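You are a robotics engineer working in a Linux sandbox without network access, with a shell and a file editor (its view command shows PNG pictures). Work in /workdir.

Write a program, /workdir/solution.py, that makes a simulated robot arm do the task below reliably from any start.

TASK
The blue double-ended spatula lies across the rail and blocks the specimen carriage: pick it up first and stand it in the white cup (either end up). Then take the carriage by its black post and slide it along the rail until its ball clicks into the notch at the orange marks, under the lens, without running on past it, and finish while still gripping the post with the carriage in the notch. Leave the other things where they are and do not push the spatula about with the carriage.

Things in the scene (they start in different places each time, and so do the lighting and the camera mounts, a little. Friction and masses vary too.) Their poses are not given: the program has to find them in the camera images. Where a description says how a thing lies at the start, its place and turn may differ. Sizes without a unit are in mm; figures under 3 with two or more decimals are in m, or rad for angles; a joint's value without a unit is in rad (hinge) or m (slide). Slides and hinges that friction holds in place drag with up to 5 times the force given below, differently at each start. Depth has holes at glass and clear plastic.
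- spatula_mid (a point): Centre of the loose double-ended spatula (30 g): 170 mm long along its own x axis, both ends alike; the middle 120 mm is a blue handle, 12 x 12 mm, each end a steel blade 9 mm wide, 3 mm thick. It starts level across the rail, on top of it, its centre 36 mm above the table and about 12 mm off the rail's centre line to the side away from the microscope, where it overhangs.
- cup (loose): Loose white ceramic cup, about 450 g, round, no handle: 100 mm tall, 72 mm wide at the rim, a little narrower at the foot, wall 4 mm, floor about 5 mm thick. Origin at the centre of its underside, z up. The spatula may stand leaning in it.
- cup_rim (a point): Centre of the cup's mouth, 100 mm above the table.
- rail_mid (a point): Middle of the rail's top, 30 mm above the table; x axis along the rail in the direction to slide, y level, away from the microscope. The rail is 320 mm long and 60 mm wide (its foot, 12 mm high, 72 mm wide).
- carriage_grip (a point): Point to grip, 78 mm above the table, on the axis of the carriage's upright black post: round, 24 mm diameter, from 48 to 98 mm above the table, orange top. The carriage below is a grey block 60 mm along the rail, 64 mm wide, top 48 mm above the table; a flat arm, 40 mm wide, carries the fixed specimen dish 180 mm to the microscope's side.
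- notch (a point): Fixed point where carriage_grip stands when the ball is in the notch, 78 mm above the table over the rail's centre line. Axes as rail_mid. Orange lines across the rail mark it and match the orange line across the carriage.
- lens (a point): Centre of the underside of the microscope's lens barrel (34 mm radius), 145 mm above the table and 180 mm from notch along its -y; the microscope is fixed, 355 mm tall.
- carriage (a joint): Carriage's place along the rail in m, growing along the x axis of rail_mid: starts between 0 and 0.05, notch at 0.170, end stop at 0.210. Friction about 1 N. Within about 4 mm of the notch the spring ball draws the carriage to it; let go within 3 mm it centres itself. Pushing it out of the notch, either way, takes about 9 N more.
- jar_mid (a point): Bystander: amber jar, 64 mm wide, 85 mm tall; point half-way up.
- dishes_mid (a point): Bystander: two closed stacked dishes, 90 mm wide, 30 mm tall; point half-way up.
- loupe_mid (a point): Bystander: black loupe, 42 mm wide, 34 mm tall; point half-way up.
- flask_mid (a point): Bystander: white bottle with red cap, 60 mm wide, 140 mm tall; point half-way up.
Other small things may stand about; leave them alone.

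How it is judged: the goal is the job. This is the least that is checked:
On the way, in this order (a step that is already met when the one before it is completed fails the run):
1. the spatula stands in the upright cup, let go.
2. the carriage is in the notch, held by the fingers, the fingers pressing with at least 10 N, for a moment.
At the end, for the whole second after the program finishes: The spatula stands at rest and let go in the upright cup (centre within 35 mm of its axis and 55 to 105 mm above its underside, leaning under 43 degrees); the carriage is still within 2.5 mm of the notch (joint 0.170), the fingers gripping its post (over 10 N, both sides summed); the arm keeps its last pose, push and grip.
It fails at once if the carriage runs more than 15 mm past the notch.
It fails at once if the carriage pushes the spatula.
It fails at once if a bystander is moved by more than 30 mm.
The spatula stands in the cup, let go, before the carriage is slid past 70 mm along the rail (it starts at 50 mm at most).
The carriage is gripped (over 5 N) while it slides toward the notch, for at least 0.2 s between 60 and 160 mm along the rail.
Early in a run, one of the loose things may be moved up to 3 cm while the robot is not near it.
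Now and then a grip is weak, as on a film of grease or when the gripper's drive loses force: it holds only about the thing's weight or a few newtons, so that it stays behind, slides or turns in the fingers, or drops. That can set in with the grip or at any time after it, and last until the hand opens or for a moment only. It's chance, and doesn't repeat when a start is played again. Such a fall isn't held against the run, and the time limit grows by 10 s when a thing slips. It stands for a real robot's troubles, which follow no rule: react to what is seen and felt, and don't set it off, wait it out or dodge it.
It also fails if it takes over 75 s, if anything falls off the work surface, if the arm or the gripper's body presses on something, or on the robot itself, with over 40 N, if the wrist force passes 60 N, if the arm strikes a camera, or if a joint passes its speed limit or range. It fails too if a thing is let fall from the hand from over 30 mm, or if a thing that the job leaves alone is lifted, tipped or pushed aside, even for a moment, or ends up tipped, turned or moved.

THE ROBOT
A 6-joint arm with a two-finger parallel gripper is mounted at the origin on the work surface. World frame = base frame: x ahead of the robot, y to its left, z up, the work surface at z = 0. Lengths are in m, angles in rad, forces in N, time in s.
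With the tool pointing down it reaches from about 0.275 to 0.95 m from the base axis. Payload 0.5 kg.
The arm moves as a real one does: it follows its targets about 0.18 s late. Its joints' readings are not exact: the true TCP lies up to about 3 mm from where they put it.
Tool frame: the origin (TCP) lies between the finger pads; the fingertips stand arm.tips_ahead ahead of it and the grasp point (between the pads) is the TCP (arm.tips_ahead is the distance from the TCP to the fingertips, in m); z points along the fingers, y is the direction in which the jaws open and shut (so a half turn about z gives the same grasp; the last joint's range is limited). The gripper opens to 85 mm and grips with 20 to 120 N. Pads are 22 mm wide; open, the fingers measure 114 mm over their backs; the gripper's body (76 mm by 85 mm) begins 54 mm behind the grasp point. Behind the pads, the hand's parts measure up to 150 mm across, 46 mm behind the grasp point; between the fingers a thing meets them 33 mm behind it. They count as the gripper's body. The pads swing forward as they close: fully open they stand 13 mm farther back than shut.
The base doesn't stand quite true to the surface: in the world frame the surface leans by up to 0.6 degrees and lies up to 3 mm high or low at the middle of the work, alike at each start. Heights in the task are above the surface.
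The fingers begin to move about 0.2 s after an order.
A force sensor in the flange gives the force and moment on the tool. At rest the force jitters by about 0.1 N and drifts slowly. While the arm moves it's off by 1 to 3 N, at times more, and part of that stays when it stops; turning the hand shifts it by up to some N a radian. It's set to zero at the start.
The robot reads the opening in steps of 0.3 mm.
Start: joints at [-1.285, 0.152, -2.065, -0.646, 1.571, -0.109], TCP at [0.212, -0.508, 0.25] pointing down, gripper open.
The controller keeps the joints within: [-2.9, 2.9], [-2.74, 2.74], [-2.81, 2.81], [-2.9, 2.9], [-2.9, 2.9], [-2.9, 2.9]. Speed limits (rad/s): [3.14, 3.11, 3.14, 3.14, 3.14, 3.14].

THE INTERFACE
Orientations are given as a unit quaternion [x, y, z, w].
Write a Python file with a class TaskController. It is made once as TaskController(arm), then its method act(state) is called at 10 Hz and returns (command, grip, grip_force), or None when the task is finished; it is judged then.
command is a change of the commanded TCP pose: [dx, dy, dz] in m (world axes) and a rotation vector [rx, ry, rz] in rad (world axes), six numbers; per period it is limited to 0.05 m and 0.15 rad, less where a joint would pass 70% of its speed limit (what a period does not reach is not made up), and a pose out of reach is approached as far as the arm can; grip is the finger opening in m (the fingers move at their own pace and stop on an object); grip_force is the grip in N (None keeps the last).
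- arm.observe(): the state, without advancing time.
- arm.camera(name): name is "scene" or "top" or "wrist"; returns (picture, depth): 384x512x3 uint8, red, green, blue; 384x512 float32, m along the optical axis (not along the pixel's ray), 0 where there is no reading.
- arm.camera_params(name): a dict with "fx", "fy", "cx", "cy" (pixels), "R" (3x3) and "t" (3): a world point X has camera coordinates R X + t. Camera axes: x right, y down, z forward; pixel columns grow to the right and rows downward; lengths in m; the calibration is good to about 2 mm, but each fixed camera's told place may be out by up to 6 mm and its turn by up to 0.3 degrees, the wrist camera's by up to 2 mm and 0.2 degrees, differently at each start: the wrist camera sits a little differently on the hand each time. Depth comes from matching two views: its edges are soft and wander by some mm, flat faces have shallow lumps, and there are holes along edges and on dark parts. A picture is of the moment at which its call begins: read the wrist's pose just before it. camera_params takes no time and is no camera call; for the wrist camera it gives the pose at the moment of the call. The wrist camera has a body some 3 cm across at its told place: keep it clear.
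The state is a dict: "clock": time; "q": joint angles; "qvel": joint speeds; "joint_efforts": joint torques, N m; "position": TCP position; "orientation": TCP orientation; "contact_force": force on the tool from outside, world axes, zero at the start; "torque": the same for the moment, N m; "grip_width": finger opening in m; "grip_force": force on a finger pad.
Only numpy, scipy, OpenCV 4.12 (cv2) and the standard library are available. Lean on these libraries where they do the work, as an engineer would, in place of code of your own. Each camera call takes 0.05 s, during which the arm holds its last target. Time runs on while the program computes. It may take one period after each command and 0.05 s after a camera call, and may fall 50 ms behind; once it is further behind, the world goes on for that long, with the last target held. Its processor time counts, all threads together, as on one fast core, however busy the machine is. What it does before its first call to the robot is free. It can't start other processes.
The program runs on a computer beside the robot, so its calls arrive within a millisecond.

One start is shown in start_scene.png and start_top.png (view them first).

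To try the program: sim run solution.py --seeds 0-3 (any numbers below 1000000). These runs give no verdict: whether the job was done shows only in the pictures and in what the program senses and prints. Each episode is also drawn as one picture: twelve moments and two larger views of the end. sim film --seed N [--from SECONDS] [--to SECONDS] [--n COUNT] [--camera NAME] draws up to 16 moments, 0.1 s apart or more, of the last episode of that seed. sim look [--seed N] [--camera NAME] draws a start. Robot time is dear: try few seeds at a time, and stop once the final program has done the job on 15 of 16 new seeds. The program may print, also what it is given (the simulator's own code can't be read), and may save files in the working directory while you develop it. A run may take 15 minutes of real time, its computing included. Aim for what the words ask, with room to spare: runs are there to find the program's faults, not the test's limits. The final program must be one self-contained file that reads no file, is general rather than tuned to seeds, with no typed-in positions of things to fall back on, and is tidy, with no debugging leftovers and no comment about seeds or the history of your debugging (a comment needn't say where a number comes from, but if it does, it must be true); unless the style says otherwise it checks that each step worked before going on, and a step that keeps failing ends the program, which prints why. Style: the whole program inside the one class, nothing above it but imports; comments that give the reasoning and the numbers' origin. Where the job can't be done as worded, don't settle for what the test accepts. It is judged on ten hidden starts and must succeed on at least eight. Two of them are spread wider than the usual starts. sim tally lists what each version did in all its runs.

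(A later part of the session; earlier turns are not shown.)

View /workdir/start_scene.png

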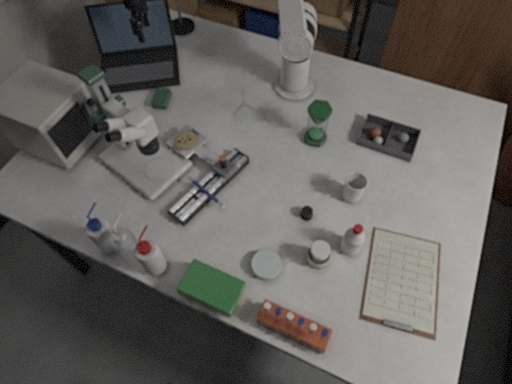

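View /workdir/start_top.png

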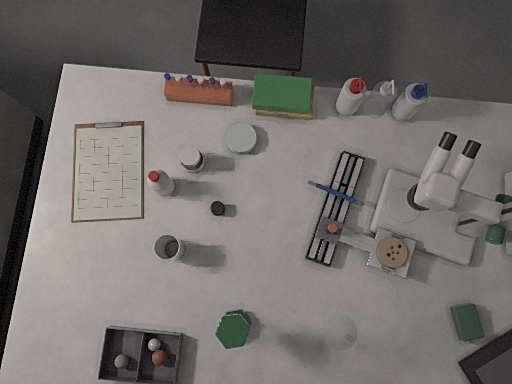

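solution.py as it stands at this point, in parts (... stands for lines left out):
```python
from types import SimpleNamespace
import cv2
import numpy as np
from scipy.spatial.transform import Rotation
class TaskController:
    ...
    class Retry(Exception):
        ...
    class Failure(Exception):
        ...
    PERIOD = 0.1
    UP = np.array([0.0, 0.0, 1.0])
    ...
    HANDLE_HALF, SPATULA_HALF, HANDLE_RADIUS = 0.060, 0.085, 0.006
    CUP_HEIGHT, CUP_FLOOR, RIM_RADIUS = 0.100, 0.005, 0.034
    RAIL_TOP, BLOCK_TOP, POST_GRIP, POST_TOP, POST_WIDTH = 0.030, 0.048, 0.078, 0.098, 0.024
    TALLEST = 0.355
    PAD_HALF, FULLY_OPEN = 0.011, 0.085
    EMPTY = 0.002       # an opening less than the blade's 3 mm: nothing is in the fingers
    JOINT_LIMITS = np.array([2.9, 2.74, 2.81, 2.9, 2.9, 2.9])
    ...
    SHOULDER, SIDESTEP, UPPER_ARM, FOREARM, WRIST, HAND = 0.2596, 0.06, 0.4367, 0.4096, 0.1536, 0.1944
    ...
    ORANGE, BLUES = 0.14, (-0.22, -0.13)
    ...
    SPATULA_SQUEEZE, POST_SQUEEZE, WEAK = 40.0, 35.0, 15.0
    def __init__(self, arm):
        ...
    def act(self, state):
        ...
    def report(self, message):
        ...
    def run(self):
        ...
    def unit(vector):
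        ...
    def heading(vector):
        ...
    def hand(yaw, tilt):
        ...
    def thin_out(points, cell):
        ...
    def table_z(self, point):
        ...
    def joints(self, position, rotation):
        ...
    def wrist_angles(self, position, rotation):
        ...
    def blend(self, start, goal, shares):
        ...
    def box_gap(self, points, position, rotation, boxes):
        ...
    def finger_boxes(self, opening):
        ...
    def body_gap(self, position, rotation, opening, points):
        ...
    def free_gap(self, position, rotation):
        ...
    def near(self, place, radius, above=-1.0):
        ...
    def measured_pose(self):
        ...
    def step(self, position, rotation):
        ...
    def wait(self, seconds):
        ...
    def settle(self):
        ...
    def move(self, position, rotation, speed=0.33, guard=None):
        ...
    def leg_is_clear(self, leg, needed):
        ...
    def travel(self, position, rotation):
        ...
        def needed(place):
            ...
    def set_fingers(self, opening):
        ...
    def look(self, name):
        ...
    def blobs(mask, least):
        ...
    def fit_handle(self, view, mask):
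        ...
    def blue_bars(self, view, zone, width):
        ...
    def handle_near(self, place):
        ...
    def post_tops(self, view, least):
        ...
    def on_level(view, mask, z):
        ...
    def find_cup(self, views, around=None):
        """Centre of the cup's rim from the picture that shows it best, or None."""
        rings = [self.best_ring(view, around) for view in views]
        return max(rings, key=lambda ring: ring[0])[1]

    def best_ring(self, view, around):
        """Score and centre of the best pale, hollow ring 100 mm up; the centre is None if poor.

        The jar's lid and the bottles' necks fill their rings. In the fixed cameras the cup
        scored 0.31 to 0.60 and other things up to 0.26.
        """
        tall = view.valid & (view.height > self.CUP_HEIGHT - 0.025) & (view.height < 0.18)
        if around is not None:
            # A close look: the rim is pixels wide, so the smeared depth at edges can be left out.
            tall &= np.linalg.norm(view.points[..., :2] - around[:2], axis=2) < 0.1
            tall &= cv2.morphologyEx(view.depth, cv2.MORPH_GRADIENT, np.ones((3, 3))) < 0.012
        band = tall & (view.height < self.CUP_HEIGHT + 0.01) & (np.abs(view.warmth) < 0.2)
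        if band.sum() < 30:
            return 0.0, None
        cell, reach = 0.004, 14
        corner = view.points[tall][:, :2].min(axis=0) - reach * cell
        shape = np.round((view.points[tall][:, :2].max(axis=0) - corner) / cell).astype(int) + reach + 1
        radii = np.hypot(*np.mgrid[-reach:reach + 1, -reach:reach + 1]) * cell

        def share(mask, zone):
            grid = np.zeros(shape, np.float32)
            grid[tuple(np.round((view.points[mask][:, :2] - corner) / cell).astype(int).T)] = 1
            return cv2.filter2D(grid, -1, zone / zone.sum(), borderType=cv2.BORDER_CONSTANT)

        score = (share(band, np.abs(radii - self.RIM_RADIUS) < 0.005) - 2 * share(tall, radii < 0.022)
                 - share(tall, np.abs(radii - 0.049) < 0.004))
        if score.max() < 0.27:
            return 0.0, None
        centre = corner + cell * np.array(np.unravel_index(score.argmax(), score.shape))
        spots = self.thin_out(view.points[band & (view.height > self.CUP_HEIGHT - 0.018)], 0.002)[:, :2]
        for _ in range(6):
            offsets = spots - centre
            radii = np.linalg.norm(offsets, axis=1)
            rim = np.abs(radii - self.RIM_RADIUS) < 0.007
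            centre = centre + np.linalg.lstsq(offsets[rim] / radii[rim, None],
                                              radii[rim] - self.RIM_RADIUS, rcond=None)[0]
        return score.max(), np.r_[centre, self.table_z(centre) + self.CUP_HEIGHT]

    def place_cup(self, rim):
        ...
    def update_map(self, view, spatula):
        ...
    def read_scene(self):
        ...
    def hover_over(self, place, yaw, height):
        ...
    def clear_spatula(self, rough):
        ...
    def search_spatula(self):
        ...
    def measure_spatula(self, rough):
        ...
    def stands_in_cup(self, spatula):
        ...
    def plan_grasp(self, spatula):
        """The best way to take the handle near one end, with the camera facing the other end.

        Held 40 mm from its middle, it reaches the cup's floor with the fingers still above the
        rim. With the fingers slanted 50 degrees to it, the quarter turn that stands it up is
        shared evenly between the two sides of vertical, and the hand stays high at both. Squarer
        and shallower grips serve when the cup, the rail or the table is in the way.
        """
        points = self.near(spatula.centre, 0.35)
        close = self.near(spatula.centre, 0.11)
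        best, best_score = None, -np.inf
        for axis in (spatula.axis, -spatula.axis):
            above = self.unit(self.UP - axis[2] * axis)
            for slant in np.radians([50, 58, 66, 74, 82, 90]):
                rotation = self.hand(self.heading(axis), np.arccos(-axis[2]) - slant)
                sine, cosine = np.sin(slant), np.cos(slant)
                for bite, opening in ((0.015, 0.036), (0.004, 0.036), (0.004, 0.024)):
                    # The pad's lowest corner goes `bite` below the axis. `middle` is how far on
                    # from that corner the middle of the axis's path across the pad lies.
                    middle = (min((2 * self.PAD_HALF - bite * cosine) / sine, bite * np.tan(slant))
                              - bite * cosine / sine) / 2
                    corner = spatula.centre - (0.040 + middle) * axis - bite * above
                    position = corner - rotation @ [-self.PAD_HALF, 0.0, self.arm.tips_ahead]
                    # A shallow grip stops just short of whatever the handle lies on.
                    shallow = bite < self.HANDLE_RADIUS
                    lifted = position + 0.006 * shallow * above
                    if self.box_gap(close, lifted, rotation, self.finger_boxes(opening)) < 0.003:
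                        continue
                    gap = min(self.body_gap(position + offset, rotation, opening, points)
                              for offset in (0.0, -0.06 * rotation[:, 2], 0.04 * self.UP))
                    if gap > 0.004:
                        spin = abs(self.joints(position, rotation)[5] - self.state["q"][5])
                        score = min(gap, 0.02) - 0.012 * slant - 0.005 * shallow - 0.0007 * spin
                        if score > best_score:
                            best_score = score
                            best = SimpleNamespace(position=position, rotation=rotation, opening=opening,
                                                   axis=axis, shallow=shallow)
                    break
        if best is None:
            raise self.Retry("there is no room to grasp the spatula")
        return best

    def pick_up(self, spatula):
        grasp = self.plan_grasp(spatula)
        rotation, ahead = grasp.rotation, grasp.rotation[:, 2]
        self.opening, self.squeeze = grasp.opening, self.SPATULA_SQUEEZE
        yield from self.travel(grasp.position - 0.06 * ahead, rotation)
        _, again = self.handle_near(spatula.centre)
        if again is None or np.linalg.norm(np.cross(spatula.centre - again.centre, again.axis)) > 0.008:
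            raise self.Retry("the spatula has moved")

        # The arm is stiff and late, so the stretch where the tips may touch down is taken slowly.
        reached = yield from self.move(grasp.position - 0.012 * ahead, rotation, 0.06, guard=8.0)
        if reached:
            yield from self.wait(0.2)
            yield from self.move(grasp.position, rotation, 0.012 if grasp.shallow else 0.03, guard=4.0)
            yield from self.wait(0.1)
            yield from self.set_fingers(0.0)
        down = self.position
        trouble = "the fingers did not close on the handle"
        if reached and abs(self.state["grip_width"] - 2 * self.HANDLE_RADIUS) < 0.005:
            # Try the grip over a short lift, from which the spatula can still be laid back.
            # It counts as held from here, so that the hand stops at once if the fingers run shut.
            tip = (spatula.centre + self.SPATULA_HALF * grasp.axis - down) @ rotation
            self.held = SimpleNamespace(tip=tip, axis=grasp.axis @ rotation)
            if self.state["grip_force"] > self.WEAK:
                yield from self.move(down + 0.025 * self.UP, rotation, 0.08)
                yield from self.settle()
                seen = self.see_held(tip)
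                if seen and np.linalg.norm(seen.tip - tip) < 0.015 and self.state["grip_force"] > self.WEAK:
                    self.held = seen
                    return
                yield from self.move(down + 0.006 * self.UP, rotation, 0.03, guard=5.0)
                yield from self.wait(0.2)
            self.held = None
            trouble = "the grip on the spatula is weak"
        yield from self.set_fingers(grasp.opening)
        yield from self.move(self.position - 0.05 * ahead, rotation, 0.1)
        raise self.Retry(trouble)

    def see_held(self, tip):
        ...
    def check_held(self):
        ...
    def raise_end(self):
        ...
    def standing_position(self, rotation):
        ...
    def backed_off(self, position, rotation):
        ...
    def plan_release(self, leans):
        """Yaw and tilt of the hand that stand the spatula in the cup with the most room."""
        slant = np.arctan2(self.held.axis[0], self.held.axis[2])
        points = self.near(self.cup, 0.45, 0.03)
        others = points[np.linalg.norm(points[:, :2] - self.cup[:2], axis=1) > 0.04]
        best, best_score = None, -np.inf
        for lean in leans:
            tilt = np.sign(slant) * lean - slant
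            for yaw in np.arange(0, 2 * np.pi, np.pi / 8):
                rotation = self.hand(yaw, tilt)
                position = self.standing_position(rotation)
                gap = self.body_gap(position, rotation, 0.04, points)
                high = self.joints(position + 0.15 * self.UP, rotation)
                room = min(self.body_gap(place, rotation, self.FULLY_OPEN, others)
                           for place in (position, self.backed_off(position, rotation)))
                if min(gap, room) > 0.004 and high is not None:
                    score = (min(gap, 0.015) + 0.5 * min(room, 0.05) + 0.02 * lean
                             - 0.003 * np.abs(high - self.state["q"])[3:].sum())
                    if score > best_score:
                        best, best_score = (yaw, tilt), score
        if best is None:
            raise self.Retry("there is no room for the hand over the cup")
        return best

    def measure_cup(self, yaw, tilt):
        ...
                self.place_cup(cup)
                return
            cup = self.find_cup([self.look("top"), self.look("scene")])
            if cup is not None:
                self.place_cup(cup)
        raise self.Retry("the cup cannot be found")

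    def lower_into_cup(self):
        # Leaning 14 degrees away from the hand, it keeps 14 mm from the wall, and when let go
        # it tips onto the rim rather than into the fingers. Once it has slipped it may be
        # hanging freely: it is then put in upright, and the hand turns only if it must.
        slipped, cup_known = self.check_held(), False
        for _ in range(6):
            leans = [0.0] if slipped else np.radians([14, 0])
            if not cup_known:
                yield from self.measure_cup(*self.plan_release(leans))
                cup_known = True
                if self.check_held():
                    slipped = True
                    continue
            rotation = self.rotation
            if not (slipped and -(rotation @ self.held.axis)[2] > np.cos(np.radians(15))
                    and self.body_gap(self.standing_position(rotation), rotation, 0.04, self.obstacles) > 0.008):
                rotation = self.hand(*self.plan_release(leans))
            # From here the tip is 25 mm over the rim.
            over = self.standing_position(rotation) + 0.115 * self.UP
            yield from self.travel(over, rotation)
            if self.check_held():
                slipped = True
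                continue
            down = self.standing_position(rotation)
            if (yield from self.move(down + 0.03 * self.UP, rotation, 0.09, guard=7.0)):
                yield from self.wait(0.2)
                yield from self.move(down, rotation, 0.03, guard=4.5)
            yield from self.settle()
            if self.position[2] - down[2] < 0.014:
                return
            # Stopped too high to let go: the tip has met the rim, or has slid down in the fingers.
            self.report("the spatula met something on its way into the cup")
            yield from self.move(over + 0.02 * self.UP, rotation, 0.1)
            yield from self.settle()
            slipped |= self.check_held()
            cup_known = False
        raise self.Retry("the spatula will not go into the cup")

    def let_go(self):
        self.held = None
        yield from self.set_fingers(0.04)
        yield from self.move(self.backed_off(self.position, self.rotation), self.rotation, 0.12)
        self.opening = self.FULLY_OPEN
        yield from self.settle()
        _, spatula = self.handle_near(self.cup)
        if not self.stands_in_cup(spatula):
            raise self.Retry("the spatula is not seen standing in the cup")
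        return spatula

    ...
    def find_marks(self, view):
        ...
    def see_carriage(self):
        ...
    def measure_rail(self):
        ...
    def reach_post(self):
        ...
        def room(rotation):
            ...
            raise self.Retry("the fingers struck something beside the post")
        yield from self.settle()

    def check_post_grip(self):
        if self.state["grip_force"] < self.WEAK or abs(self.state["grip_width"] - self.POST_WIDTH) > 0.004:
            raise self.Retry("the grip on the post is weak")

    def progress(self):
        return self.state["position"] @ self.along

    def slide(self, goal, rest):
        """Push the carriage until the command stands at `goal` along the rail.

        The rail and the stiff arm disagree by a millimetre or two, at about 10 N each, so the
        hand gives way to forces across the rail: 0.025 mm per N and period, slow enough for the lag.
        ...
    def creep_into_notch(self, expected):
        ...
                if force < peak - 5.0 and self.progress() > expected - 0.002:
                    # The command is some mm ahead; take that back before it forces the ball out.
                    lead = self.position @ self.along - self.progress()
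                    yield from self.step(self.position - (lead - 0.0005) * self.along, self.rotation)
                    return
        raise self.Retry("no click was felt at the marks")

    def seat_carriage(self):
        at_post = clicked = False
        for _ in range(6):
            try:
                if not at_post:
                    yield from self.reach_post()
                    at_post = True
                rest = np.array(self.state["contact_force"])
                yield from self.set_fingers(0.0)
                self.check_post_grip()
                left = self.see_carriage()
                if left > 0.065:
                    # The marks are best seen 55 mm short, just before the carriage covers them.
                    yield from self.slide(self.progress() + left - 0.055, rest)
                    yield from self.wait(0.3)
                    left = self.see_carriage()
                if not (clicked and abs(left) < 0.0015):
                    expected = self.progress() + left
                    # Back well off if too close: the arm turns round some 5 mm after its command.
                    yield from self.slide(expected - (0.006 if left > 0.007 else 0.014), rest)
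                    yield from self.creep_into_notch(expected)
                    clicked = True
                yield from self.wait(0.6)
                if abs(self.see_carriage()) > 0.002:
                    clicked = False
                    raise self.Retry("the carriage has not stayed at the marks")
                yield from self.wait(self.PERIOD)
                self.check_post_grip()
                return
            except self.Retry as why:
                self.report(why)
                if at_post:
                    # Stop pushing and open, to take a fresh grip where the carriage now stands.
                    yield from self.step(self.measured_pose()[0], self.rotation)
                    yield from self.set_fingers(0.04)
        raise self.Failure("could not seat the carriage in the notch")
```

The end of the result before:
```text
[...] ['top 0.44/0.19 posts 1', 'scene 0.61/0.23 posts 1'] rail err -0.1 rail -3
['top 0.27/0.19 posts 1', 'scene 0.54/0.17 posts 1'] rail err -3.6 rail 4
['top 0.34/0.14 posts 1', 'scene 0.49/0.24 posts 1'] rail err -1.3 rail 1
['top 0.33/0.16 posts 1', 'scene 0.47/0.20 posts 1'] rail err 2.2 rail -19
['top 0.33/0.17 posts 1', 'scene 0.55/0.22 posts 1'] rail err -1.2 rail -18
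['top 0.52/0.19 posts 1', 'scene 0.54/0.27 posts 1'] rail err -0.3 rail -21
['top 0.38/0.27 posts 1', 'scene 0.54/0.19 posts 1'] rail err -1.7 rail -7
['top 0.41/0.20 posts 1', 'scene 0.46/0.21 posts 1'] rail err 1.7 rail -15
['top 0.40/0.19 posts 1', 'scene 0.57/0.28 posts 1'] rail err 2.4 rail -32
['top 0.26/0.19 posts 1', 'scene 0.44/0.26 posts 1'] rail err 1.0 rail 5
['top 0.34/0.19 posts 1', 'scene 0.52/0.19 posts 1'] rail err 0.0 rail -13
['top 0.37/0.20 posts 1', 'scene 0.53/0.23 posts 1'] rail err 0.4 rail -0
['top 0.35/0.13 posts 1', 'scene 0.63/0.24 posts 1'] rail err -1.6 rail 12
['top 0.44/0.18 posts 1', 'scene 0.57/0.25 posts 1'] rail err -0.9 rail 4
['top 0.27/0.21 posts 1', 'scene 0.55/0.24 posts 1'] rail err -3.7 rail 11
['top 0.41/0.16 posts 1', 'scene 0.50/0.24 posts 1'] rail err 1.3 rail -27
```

```bash
cd /workdir; python3 - <<'E'
s=open('solution.py').read()
a='''        The jar's lid and the bottles' necks fill their rings. In the fixed cameras the cup
        scored 0.31 to 0.60 and other things up to 0.26.
'''
assert a in s
s=s.replace(a,'''        The jar's lid and the bottles' necks fill their rings. In the better of the two fixed
        cameras the cup was measured to score 0.37 or more, and other things up to 0.28.
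''').replace("score.max() < 0.27","score.max() < 0.3")
s=s.replace('''    def pick_up(self, spatula):
''','''    def pick_up(self, spatula):
        """Grasp the spatula and prove the grip; if it fails, let go and back away for another try."""
''').replace('''    def lower_into_cup(self):
''','''    def lower_into_cup(self):
        """Bring the spatula's far tip down to just over the cup's floor."""
''').replace('''    def let_go(self):
''','''    def let_go(self):
        """Open, back off, and return the spatula as seen standing in the cup."""
''').replace('''    def seat_carriage(self):
''','''    def seat_carriage(self):
        """Slide the carriage home. It is there when the click was felt and line and marks agree."""
''').replace('''    def progress(self):
''','''    def progress(self):
        """The TCP's measured place along the rail."""
''').replace('''                    if gap > 0.004:
                        spin''','''                    if gap > 0.004:
                        # Room counts most, up to 20 mm; then a slanted, deep grip and little turning.
                        spin''').replace('''                    score = (min(gap, 0.015)''','''                    # Room counts most, since things may have been moved; then lean, and little turning.
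                    score = (min(gap, 0.015)''')
open('solution.py','w').write(s)
E
sim run solution.py --seeds 100-107
```

```text
seed 100: ran (27.63 s, 0.23 s of it while the program computed)
  peaks (forces smoothed over 0.04 s; joint_speed as a share of its limit): {'wrist_N': 15.06, 'joint_speed': 0.38}
seed 101: ran (28.61 s, 0.21 s of it while the program computed)
  peaks (forces smoothed over 0.04 s; joint_speed as a share of its limit): {'wrist_N': 19.71, 'joint_speed': 0.46}
seed 102: ran (27.76 s, 0.16 s of it while the program computed)
  peaks (forces smoothed over 0.04 s; joint_speed as a share of its limit): {'wrist_N': 15.94, 'joint_speed': 0.4}
seed 103: ran (28.87 s, 0.37 s of it while the program computed)
  peaks (forces smoothed over 0.04 s; joint_speed as a share of its limit): {'wrist_N': 16.01, 'joint_speed': 0.4}
seed 104: ran (29.06 s, 0.36 s of it while the program computed)
  peaks (forces smoothed over 0.04 s; joint_speed as a share of its limit): {'wrist_N': 17.28, 'joint_speed': 0.4}
seed 105: ran (28.61 s, 0.31 s of it while the program computed)
  peaks (forces smoothed over 0.04 s; joint_speed as a share of its limit): {'wrist_N': 17.19, 'joint_speed': 0.39}
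seed 106: ran (28.38 s, 0.48 s of it while the program computed)
  peaks (forces smoothed over 0.04 s; joint_speed as a share of its limit): {'wrist_N': 15.53, 'joint_speed': 0.43}
seed 107: ran (28.18 s, 0.38 s of it while the program computed)
  peaks (forces smoothed over 0.04 s; joint_speed as a share of its limit): {'wrist_N': 22.35, 'joint_speed': 0.43}
seed 100 drawn, picture: /workdir/pics/film_44_100.png
seed 101 drawn, picture: /workdir/pics/film_44_101.png
seed 102 drawn, picture: /workdir/pics/film_44_102.png
seed 103 drawn, picture: /workdir/pics/film_44_103.png
seed 104 drawn, picture: /workdir/pics/film_44_104.png
seed 105 drawn, picture: /workdir/pics/film_44_105.png
seed 106 drawn, picture: /workdir/pics/film_44_106.png
seed 107 drawn, picture: /workdir/pics/film_44_107.png
8 run
```

```bash
cd /workdir; cat > ends.py <<'E'
import cv2,numpy as np,sys,glob
o=[]
for s in range(int(sys.argv[1]),int(sys.argv[2])+1):
    I=cv2.imread(sorted(glob.glob('pics/film_*_%d.png'%s))[-1])
    a=np.vstack([I[:225,:300],I[450:675,900:]]); t=I[675:,600:].copy(); w=cv2.resize(I[675:,:600],(180,135)); t[-135:,:180]=w
    cv2.putText(t,str(s),(500,30),0,1,(0,255,255),2);o.append(np.hstack([a,t]))
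cv2.imwrite('m.png',np.vstack([np.hstack(o[i:i+2]) for i in range(0,len(o),2)]))
E
python3 ends.py 100 107
```

View /workdir/m.png

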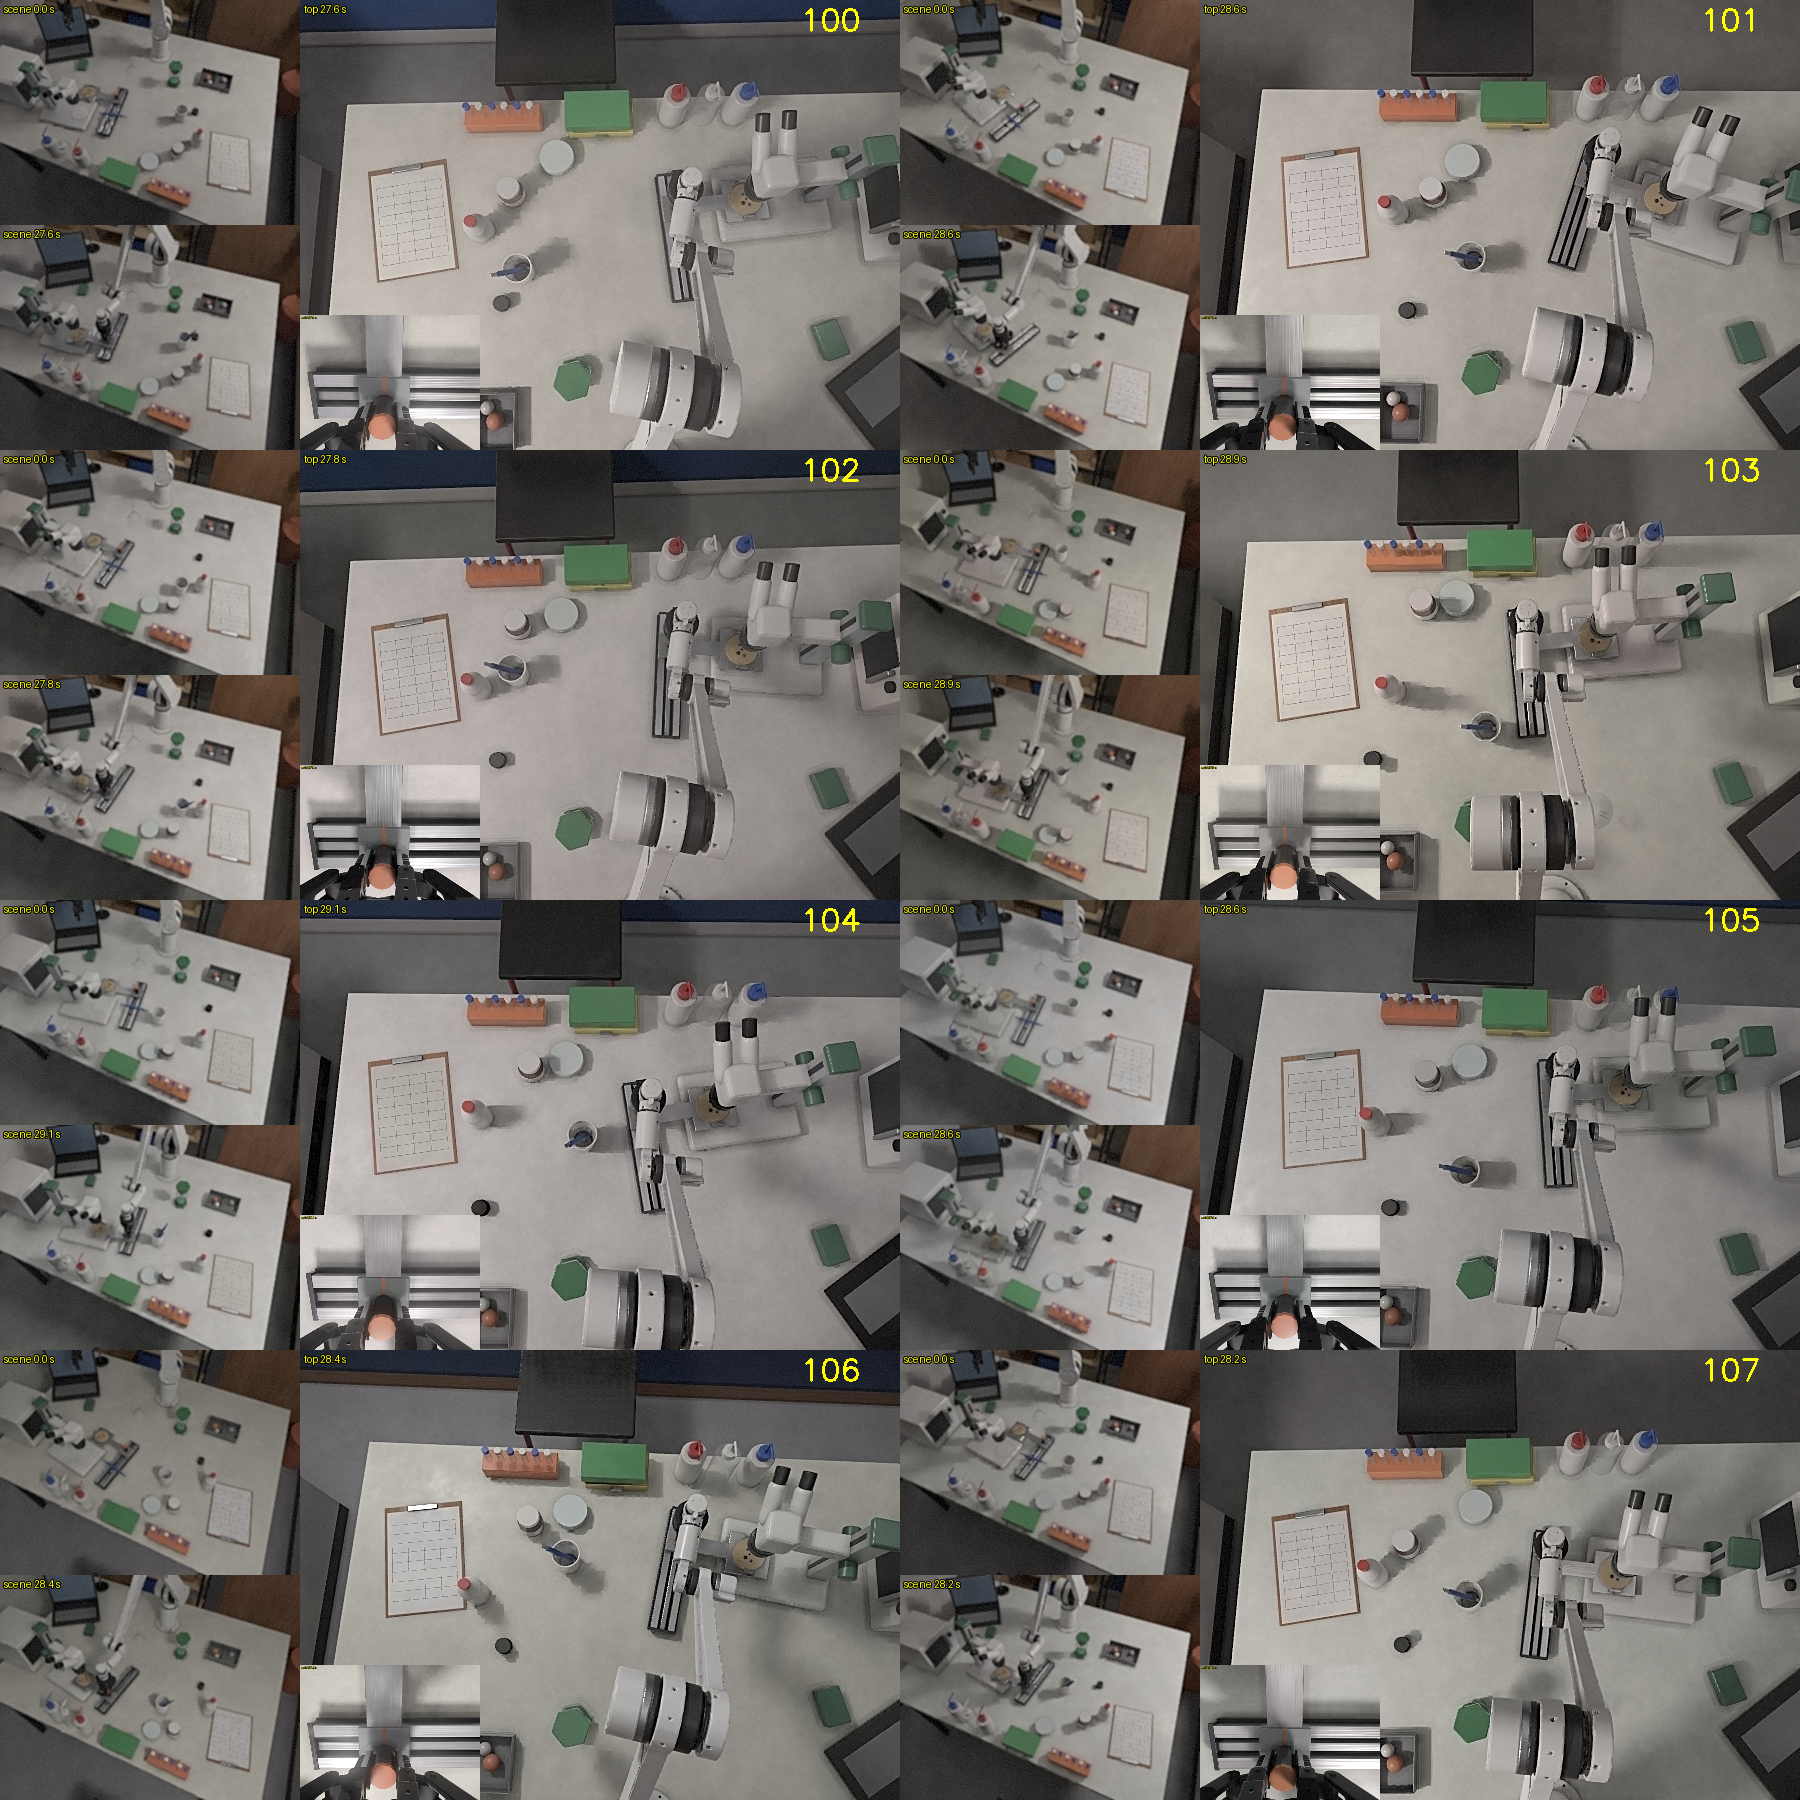

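```bash
cd /workdir; sim run solution.py --seeds 108-115 | grep -v drawn; python3 ends.py 108 115
```

View /workdir/m.png

```text
seed 108: ran (27.48 s, 0.38 s of it while the program computed)
  peaks (forces smoothed over 0.04 s; joint_speed as a share of its limit): {'wrist_N': 16.33, 'joint_speed': 0.38}
seed 109: ran (28.63 s, 0.13 s of it while the program computed)
  peaks (forces smoothed over 0.04 s; joint_speed as a share of its limit): {'wrist_N': 13.23, 'joint_speed': 0.47}
seed 110: ran (28.25 s, 0.35 s of it while the program computed)
  peaks (forces smoothed over 0.04 s; joint_speed as a share of its limit): {'wrist_N': 17.92, 'joint_speed': 0.4}
seed 111: ran (13.18 s, 0.33 s of it while the program computed)
  peaks (forces smoothed over 0.04 s; joint_speed as a share of its limit): {'wrist_N': 1.35, 'joint_speed': 0.4}
  printed:
    11.8 s: the spatula has shifted in the fingers
    11.8 s: there is no room for the hand over the cup
    11.8 s: giving up: there is no room for the hand over the cup, and the spatula cannot be put down
seed 112: ran (28.03 s, 0.13 s of it while the program computed)
  peaks (forces smoothed over 0.04 s; joint_speed as a share of its limit): {'wrist_N': 15.81, 'joint_speed': 0.43}
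seed 113: ran (33.56 s, 0.36 s of it while the program computed)
  peaks (forces smoothed over 0.04 s; joint_speed as a share of its limit): {'wrist_N': 15.17, 'joint_speed': 0.44}
  printed:
    7.2 s: the spatula slipped out of the fingers
seed 114: ran (27.89 s, 0.19 s of it while the program computed)
  peaks (forces smoothed over 0.04 s; joint_speed as a share of its limit): {'wrist_N': 18.49, 'joint_speed': 0.4}
seed 115: ran (29.77 s, 0.28 s of it while the program computed)
  peaks (forces smoothed over 0.04 s; joint_speed as a share of its limit): {'wrist_N': 26.41, 'joint_speed': 0.44}
8 run
```

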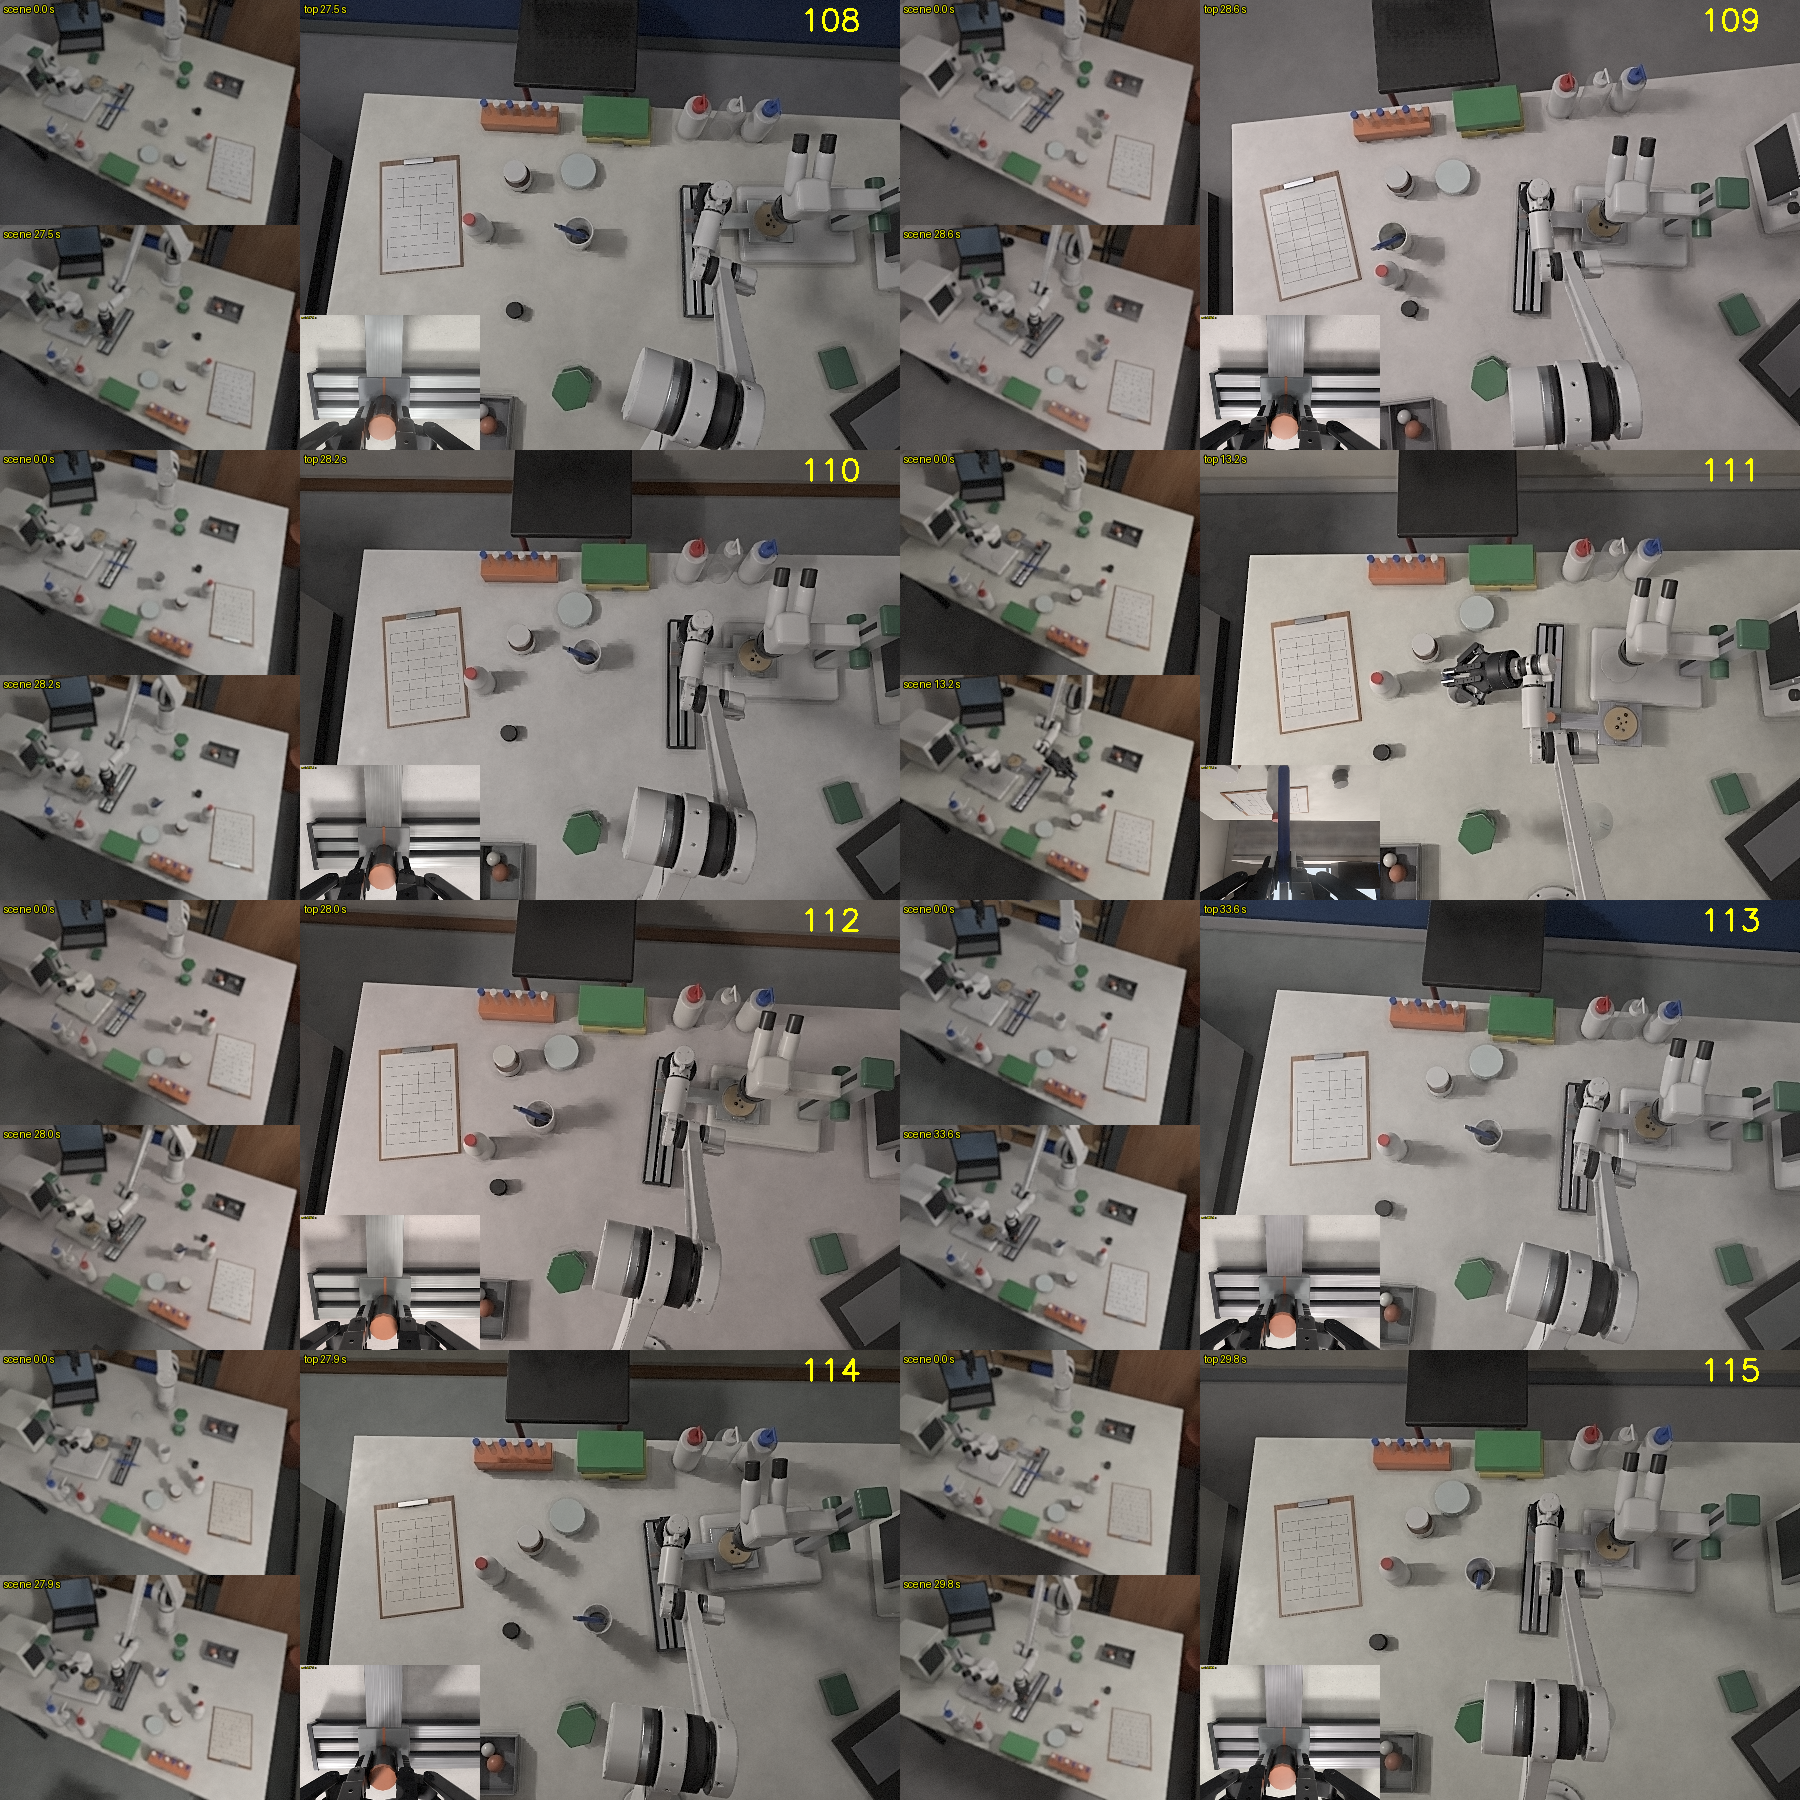

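```bash
cd /workdir; sim film --seed 111 --from 10.2 --to 13.1 --n 12 --camera wrist; sim tally solution.py; grep -n -i "seed\|dbg\|debug" solution.py; wc -l solution.py; cp $(ls -t pics/part_*_111.png | head -1) m.png
```

View /workdir/m.png

```text
picture: /workdir/pics/part_2_111.png
version 1, probe0.py: 2 runs, on seeds 1-2; peak wrist force 0 N, highest fall 0 mm, largest shift of a thing to be left alone 0 mm
version 2, probe1.py: 1 runs, on seeds 1; peak wrist force 1 N, highest fall 0 mm, largest shift of a thing to be left alone 0 mm
version 3, probe0.py: 8 runs, on seeds 3-10; peak wrist force 0 N, highest fall 0 mm, largest shift of a thing to be left alone 0 mm
version 4, dev.py: 1 runs, on seeds 1; peak wrist force 2 N, highest fall 0 mm, largest shift of a thing to be left alone 0 mm
version 5, dev.py: 1 runs, on seeds 1; peak wrist force 31 N, highest fall 1 mm, largest shift of a thing to be left alone 0 mm
version 6, dev.py: 4 runs, on seeds 7-10; peak wrist force 19 N, highest fall 3 mm, largest shift of a thing to be left alone 0 mm
version 7, devf.py: 4 runs, on seeds 11-14; peak wrist force 19 N, highest fall 48 mm, largest shift of a thing to be left alone 0 mm
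version 8, devf.py: 4 runs, on seeds 15-18; peak wrist force 18 N, highest fall 86 mm, largest shift of a thing to be left alone 0 mm
version 9, devf.py: 4 runs, on seeds 19-22; peak wrist force 31 N, highest fall 23 mm, largest shift of a thing to be left alone 0 mm
version 10, devf.py: 4 runs, on seeds 22-25; peak wrist force 19 N, highest fall 2 mm, largest shift of a thing to be left alone 0 mm
version 11, devf.py: 3 runs, on seeds 26-28; peak wrist force 20 N, highest fall 2 mm, largest shift of a thing to be left alone 0 mm
version 12, solution.py as it stands: 16 runs, on seeds 100-115; peak wrist force 26 N, highest fall 3 mm, largest shift of a thing to be left alone 0 mm
1010 solution.py
```

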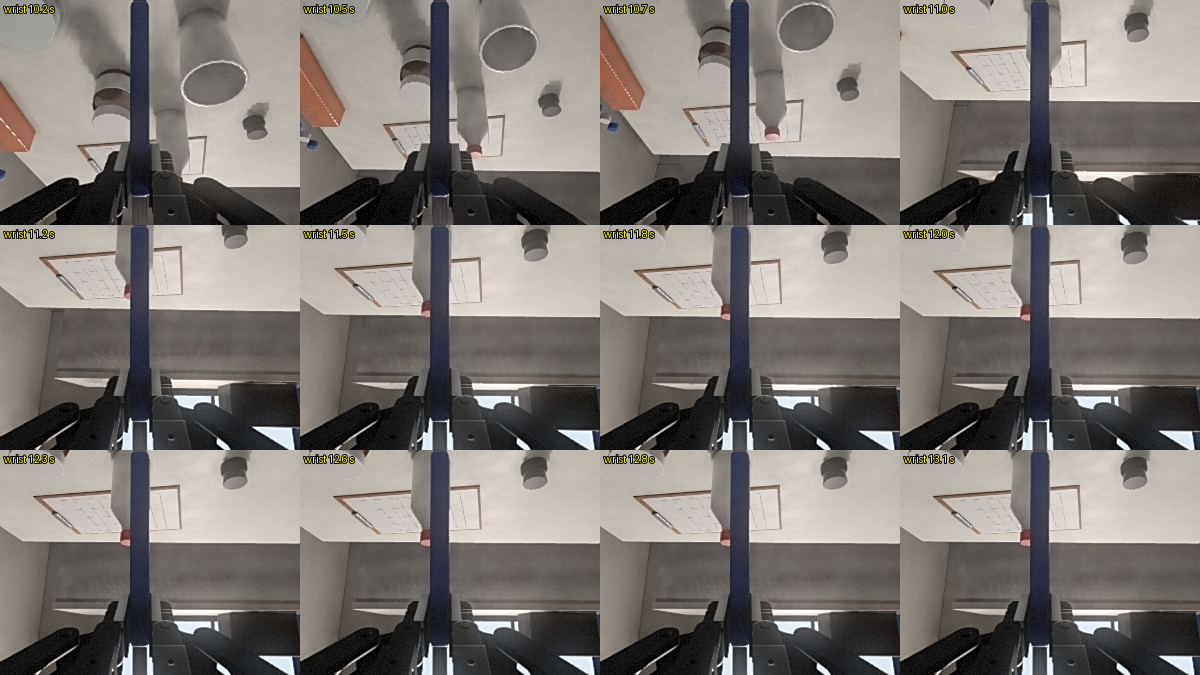

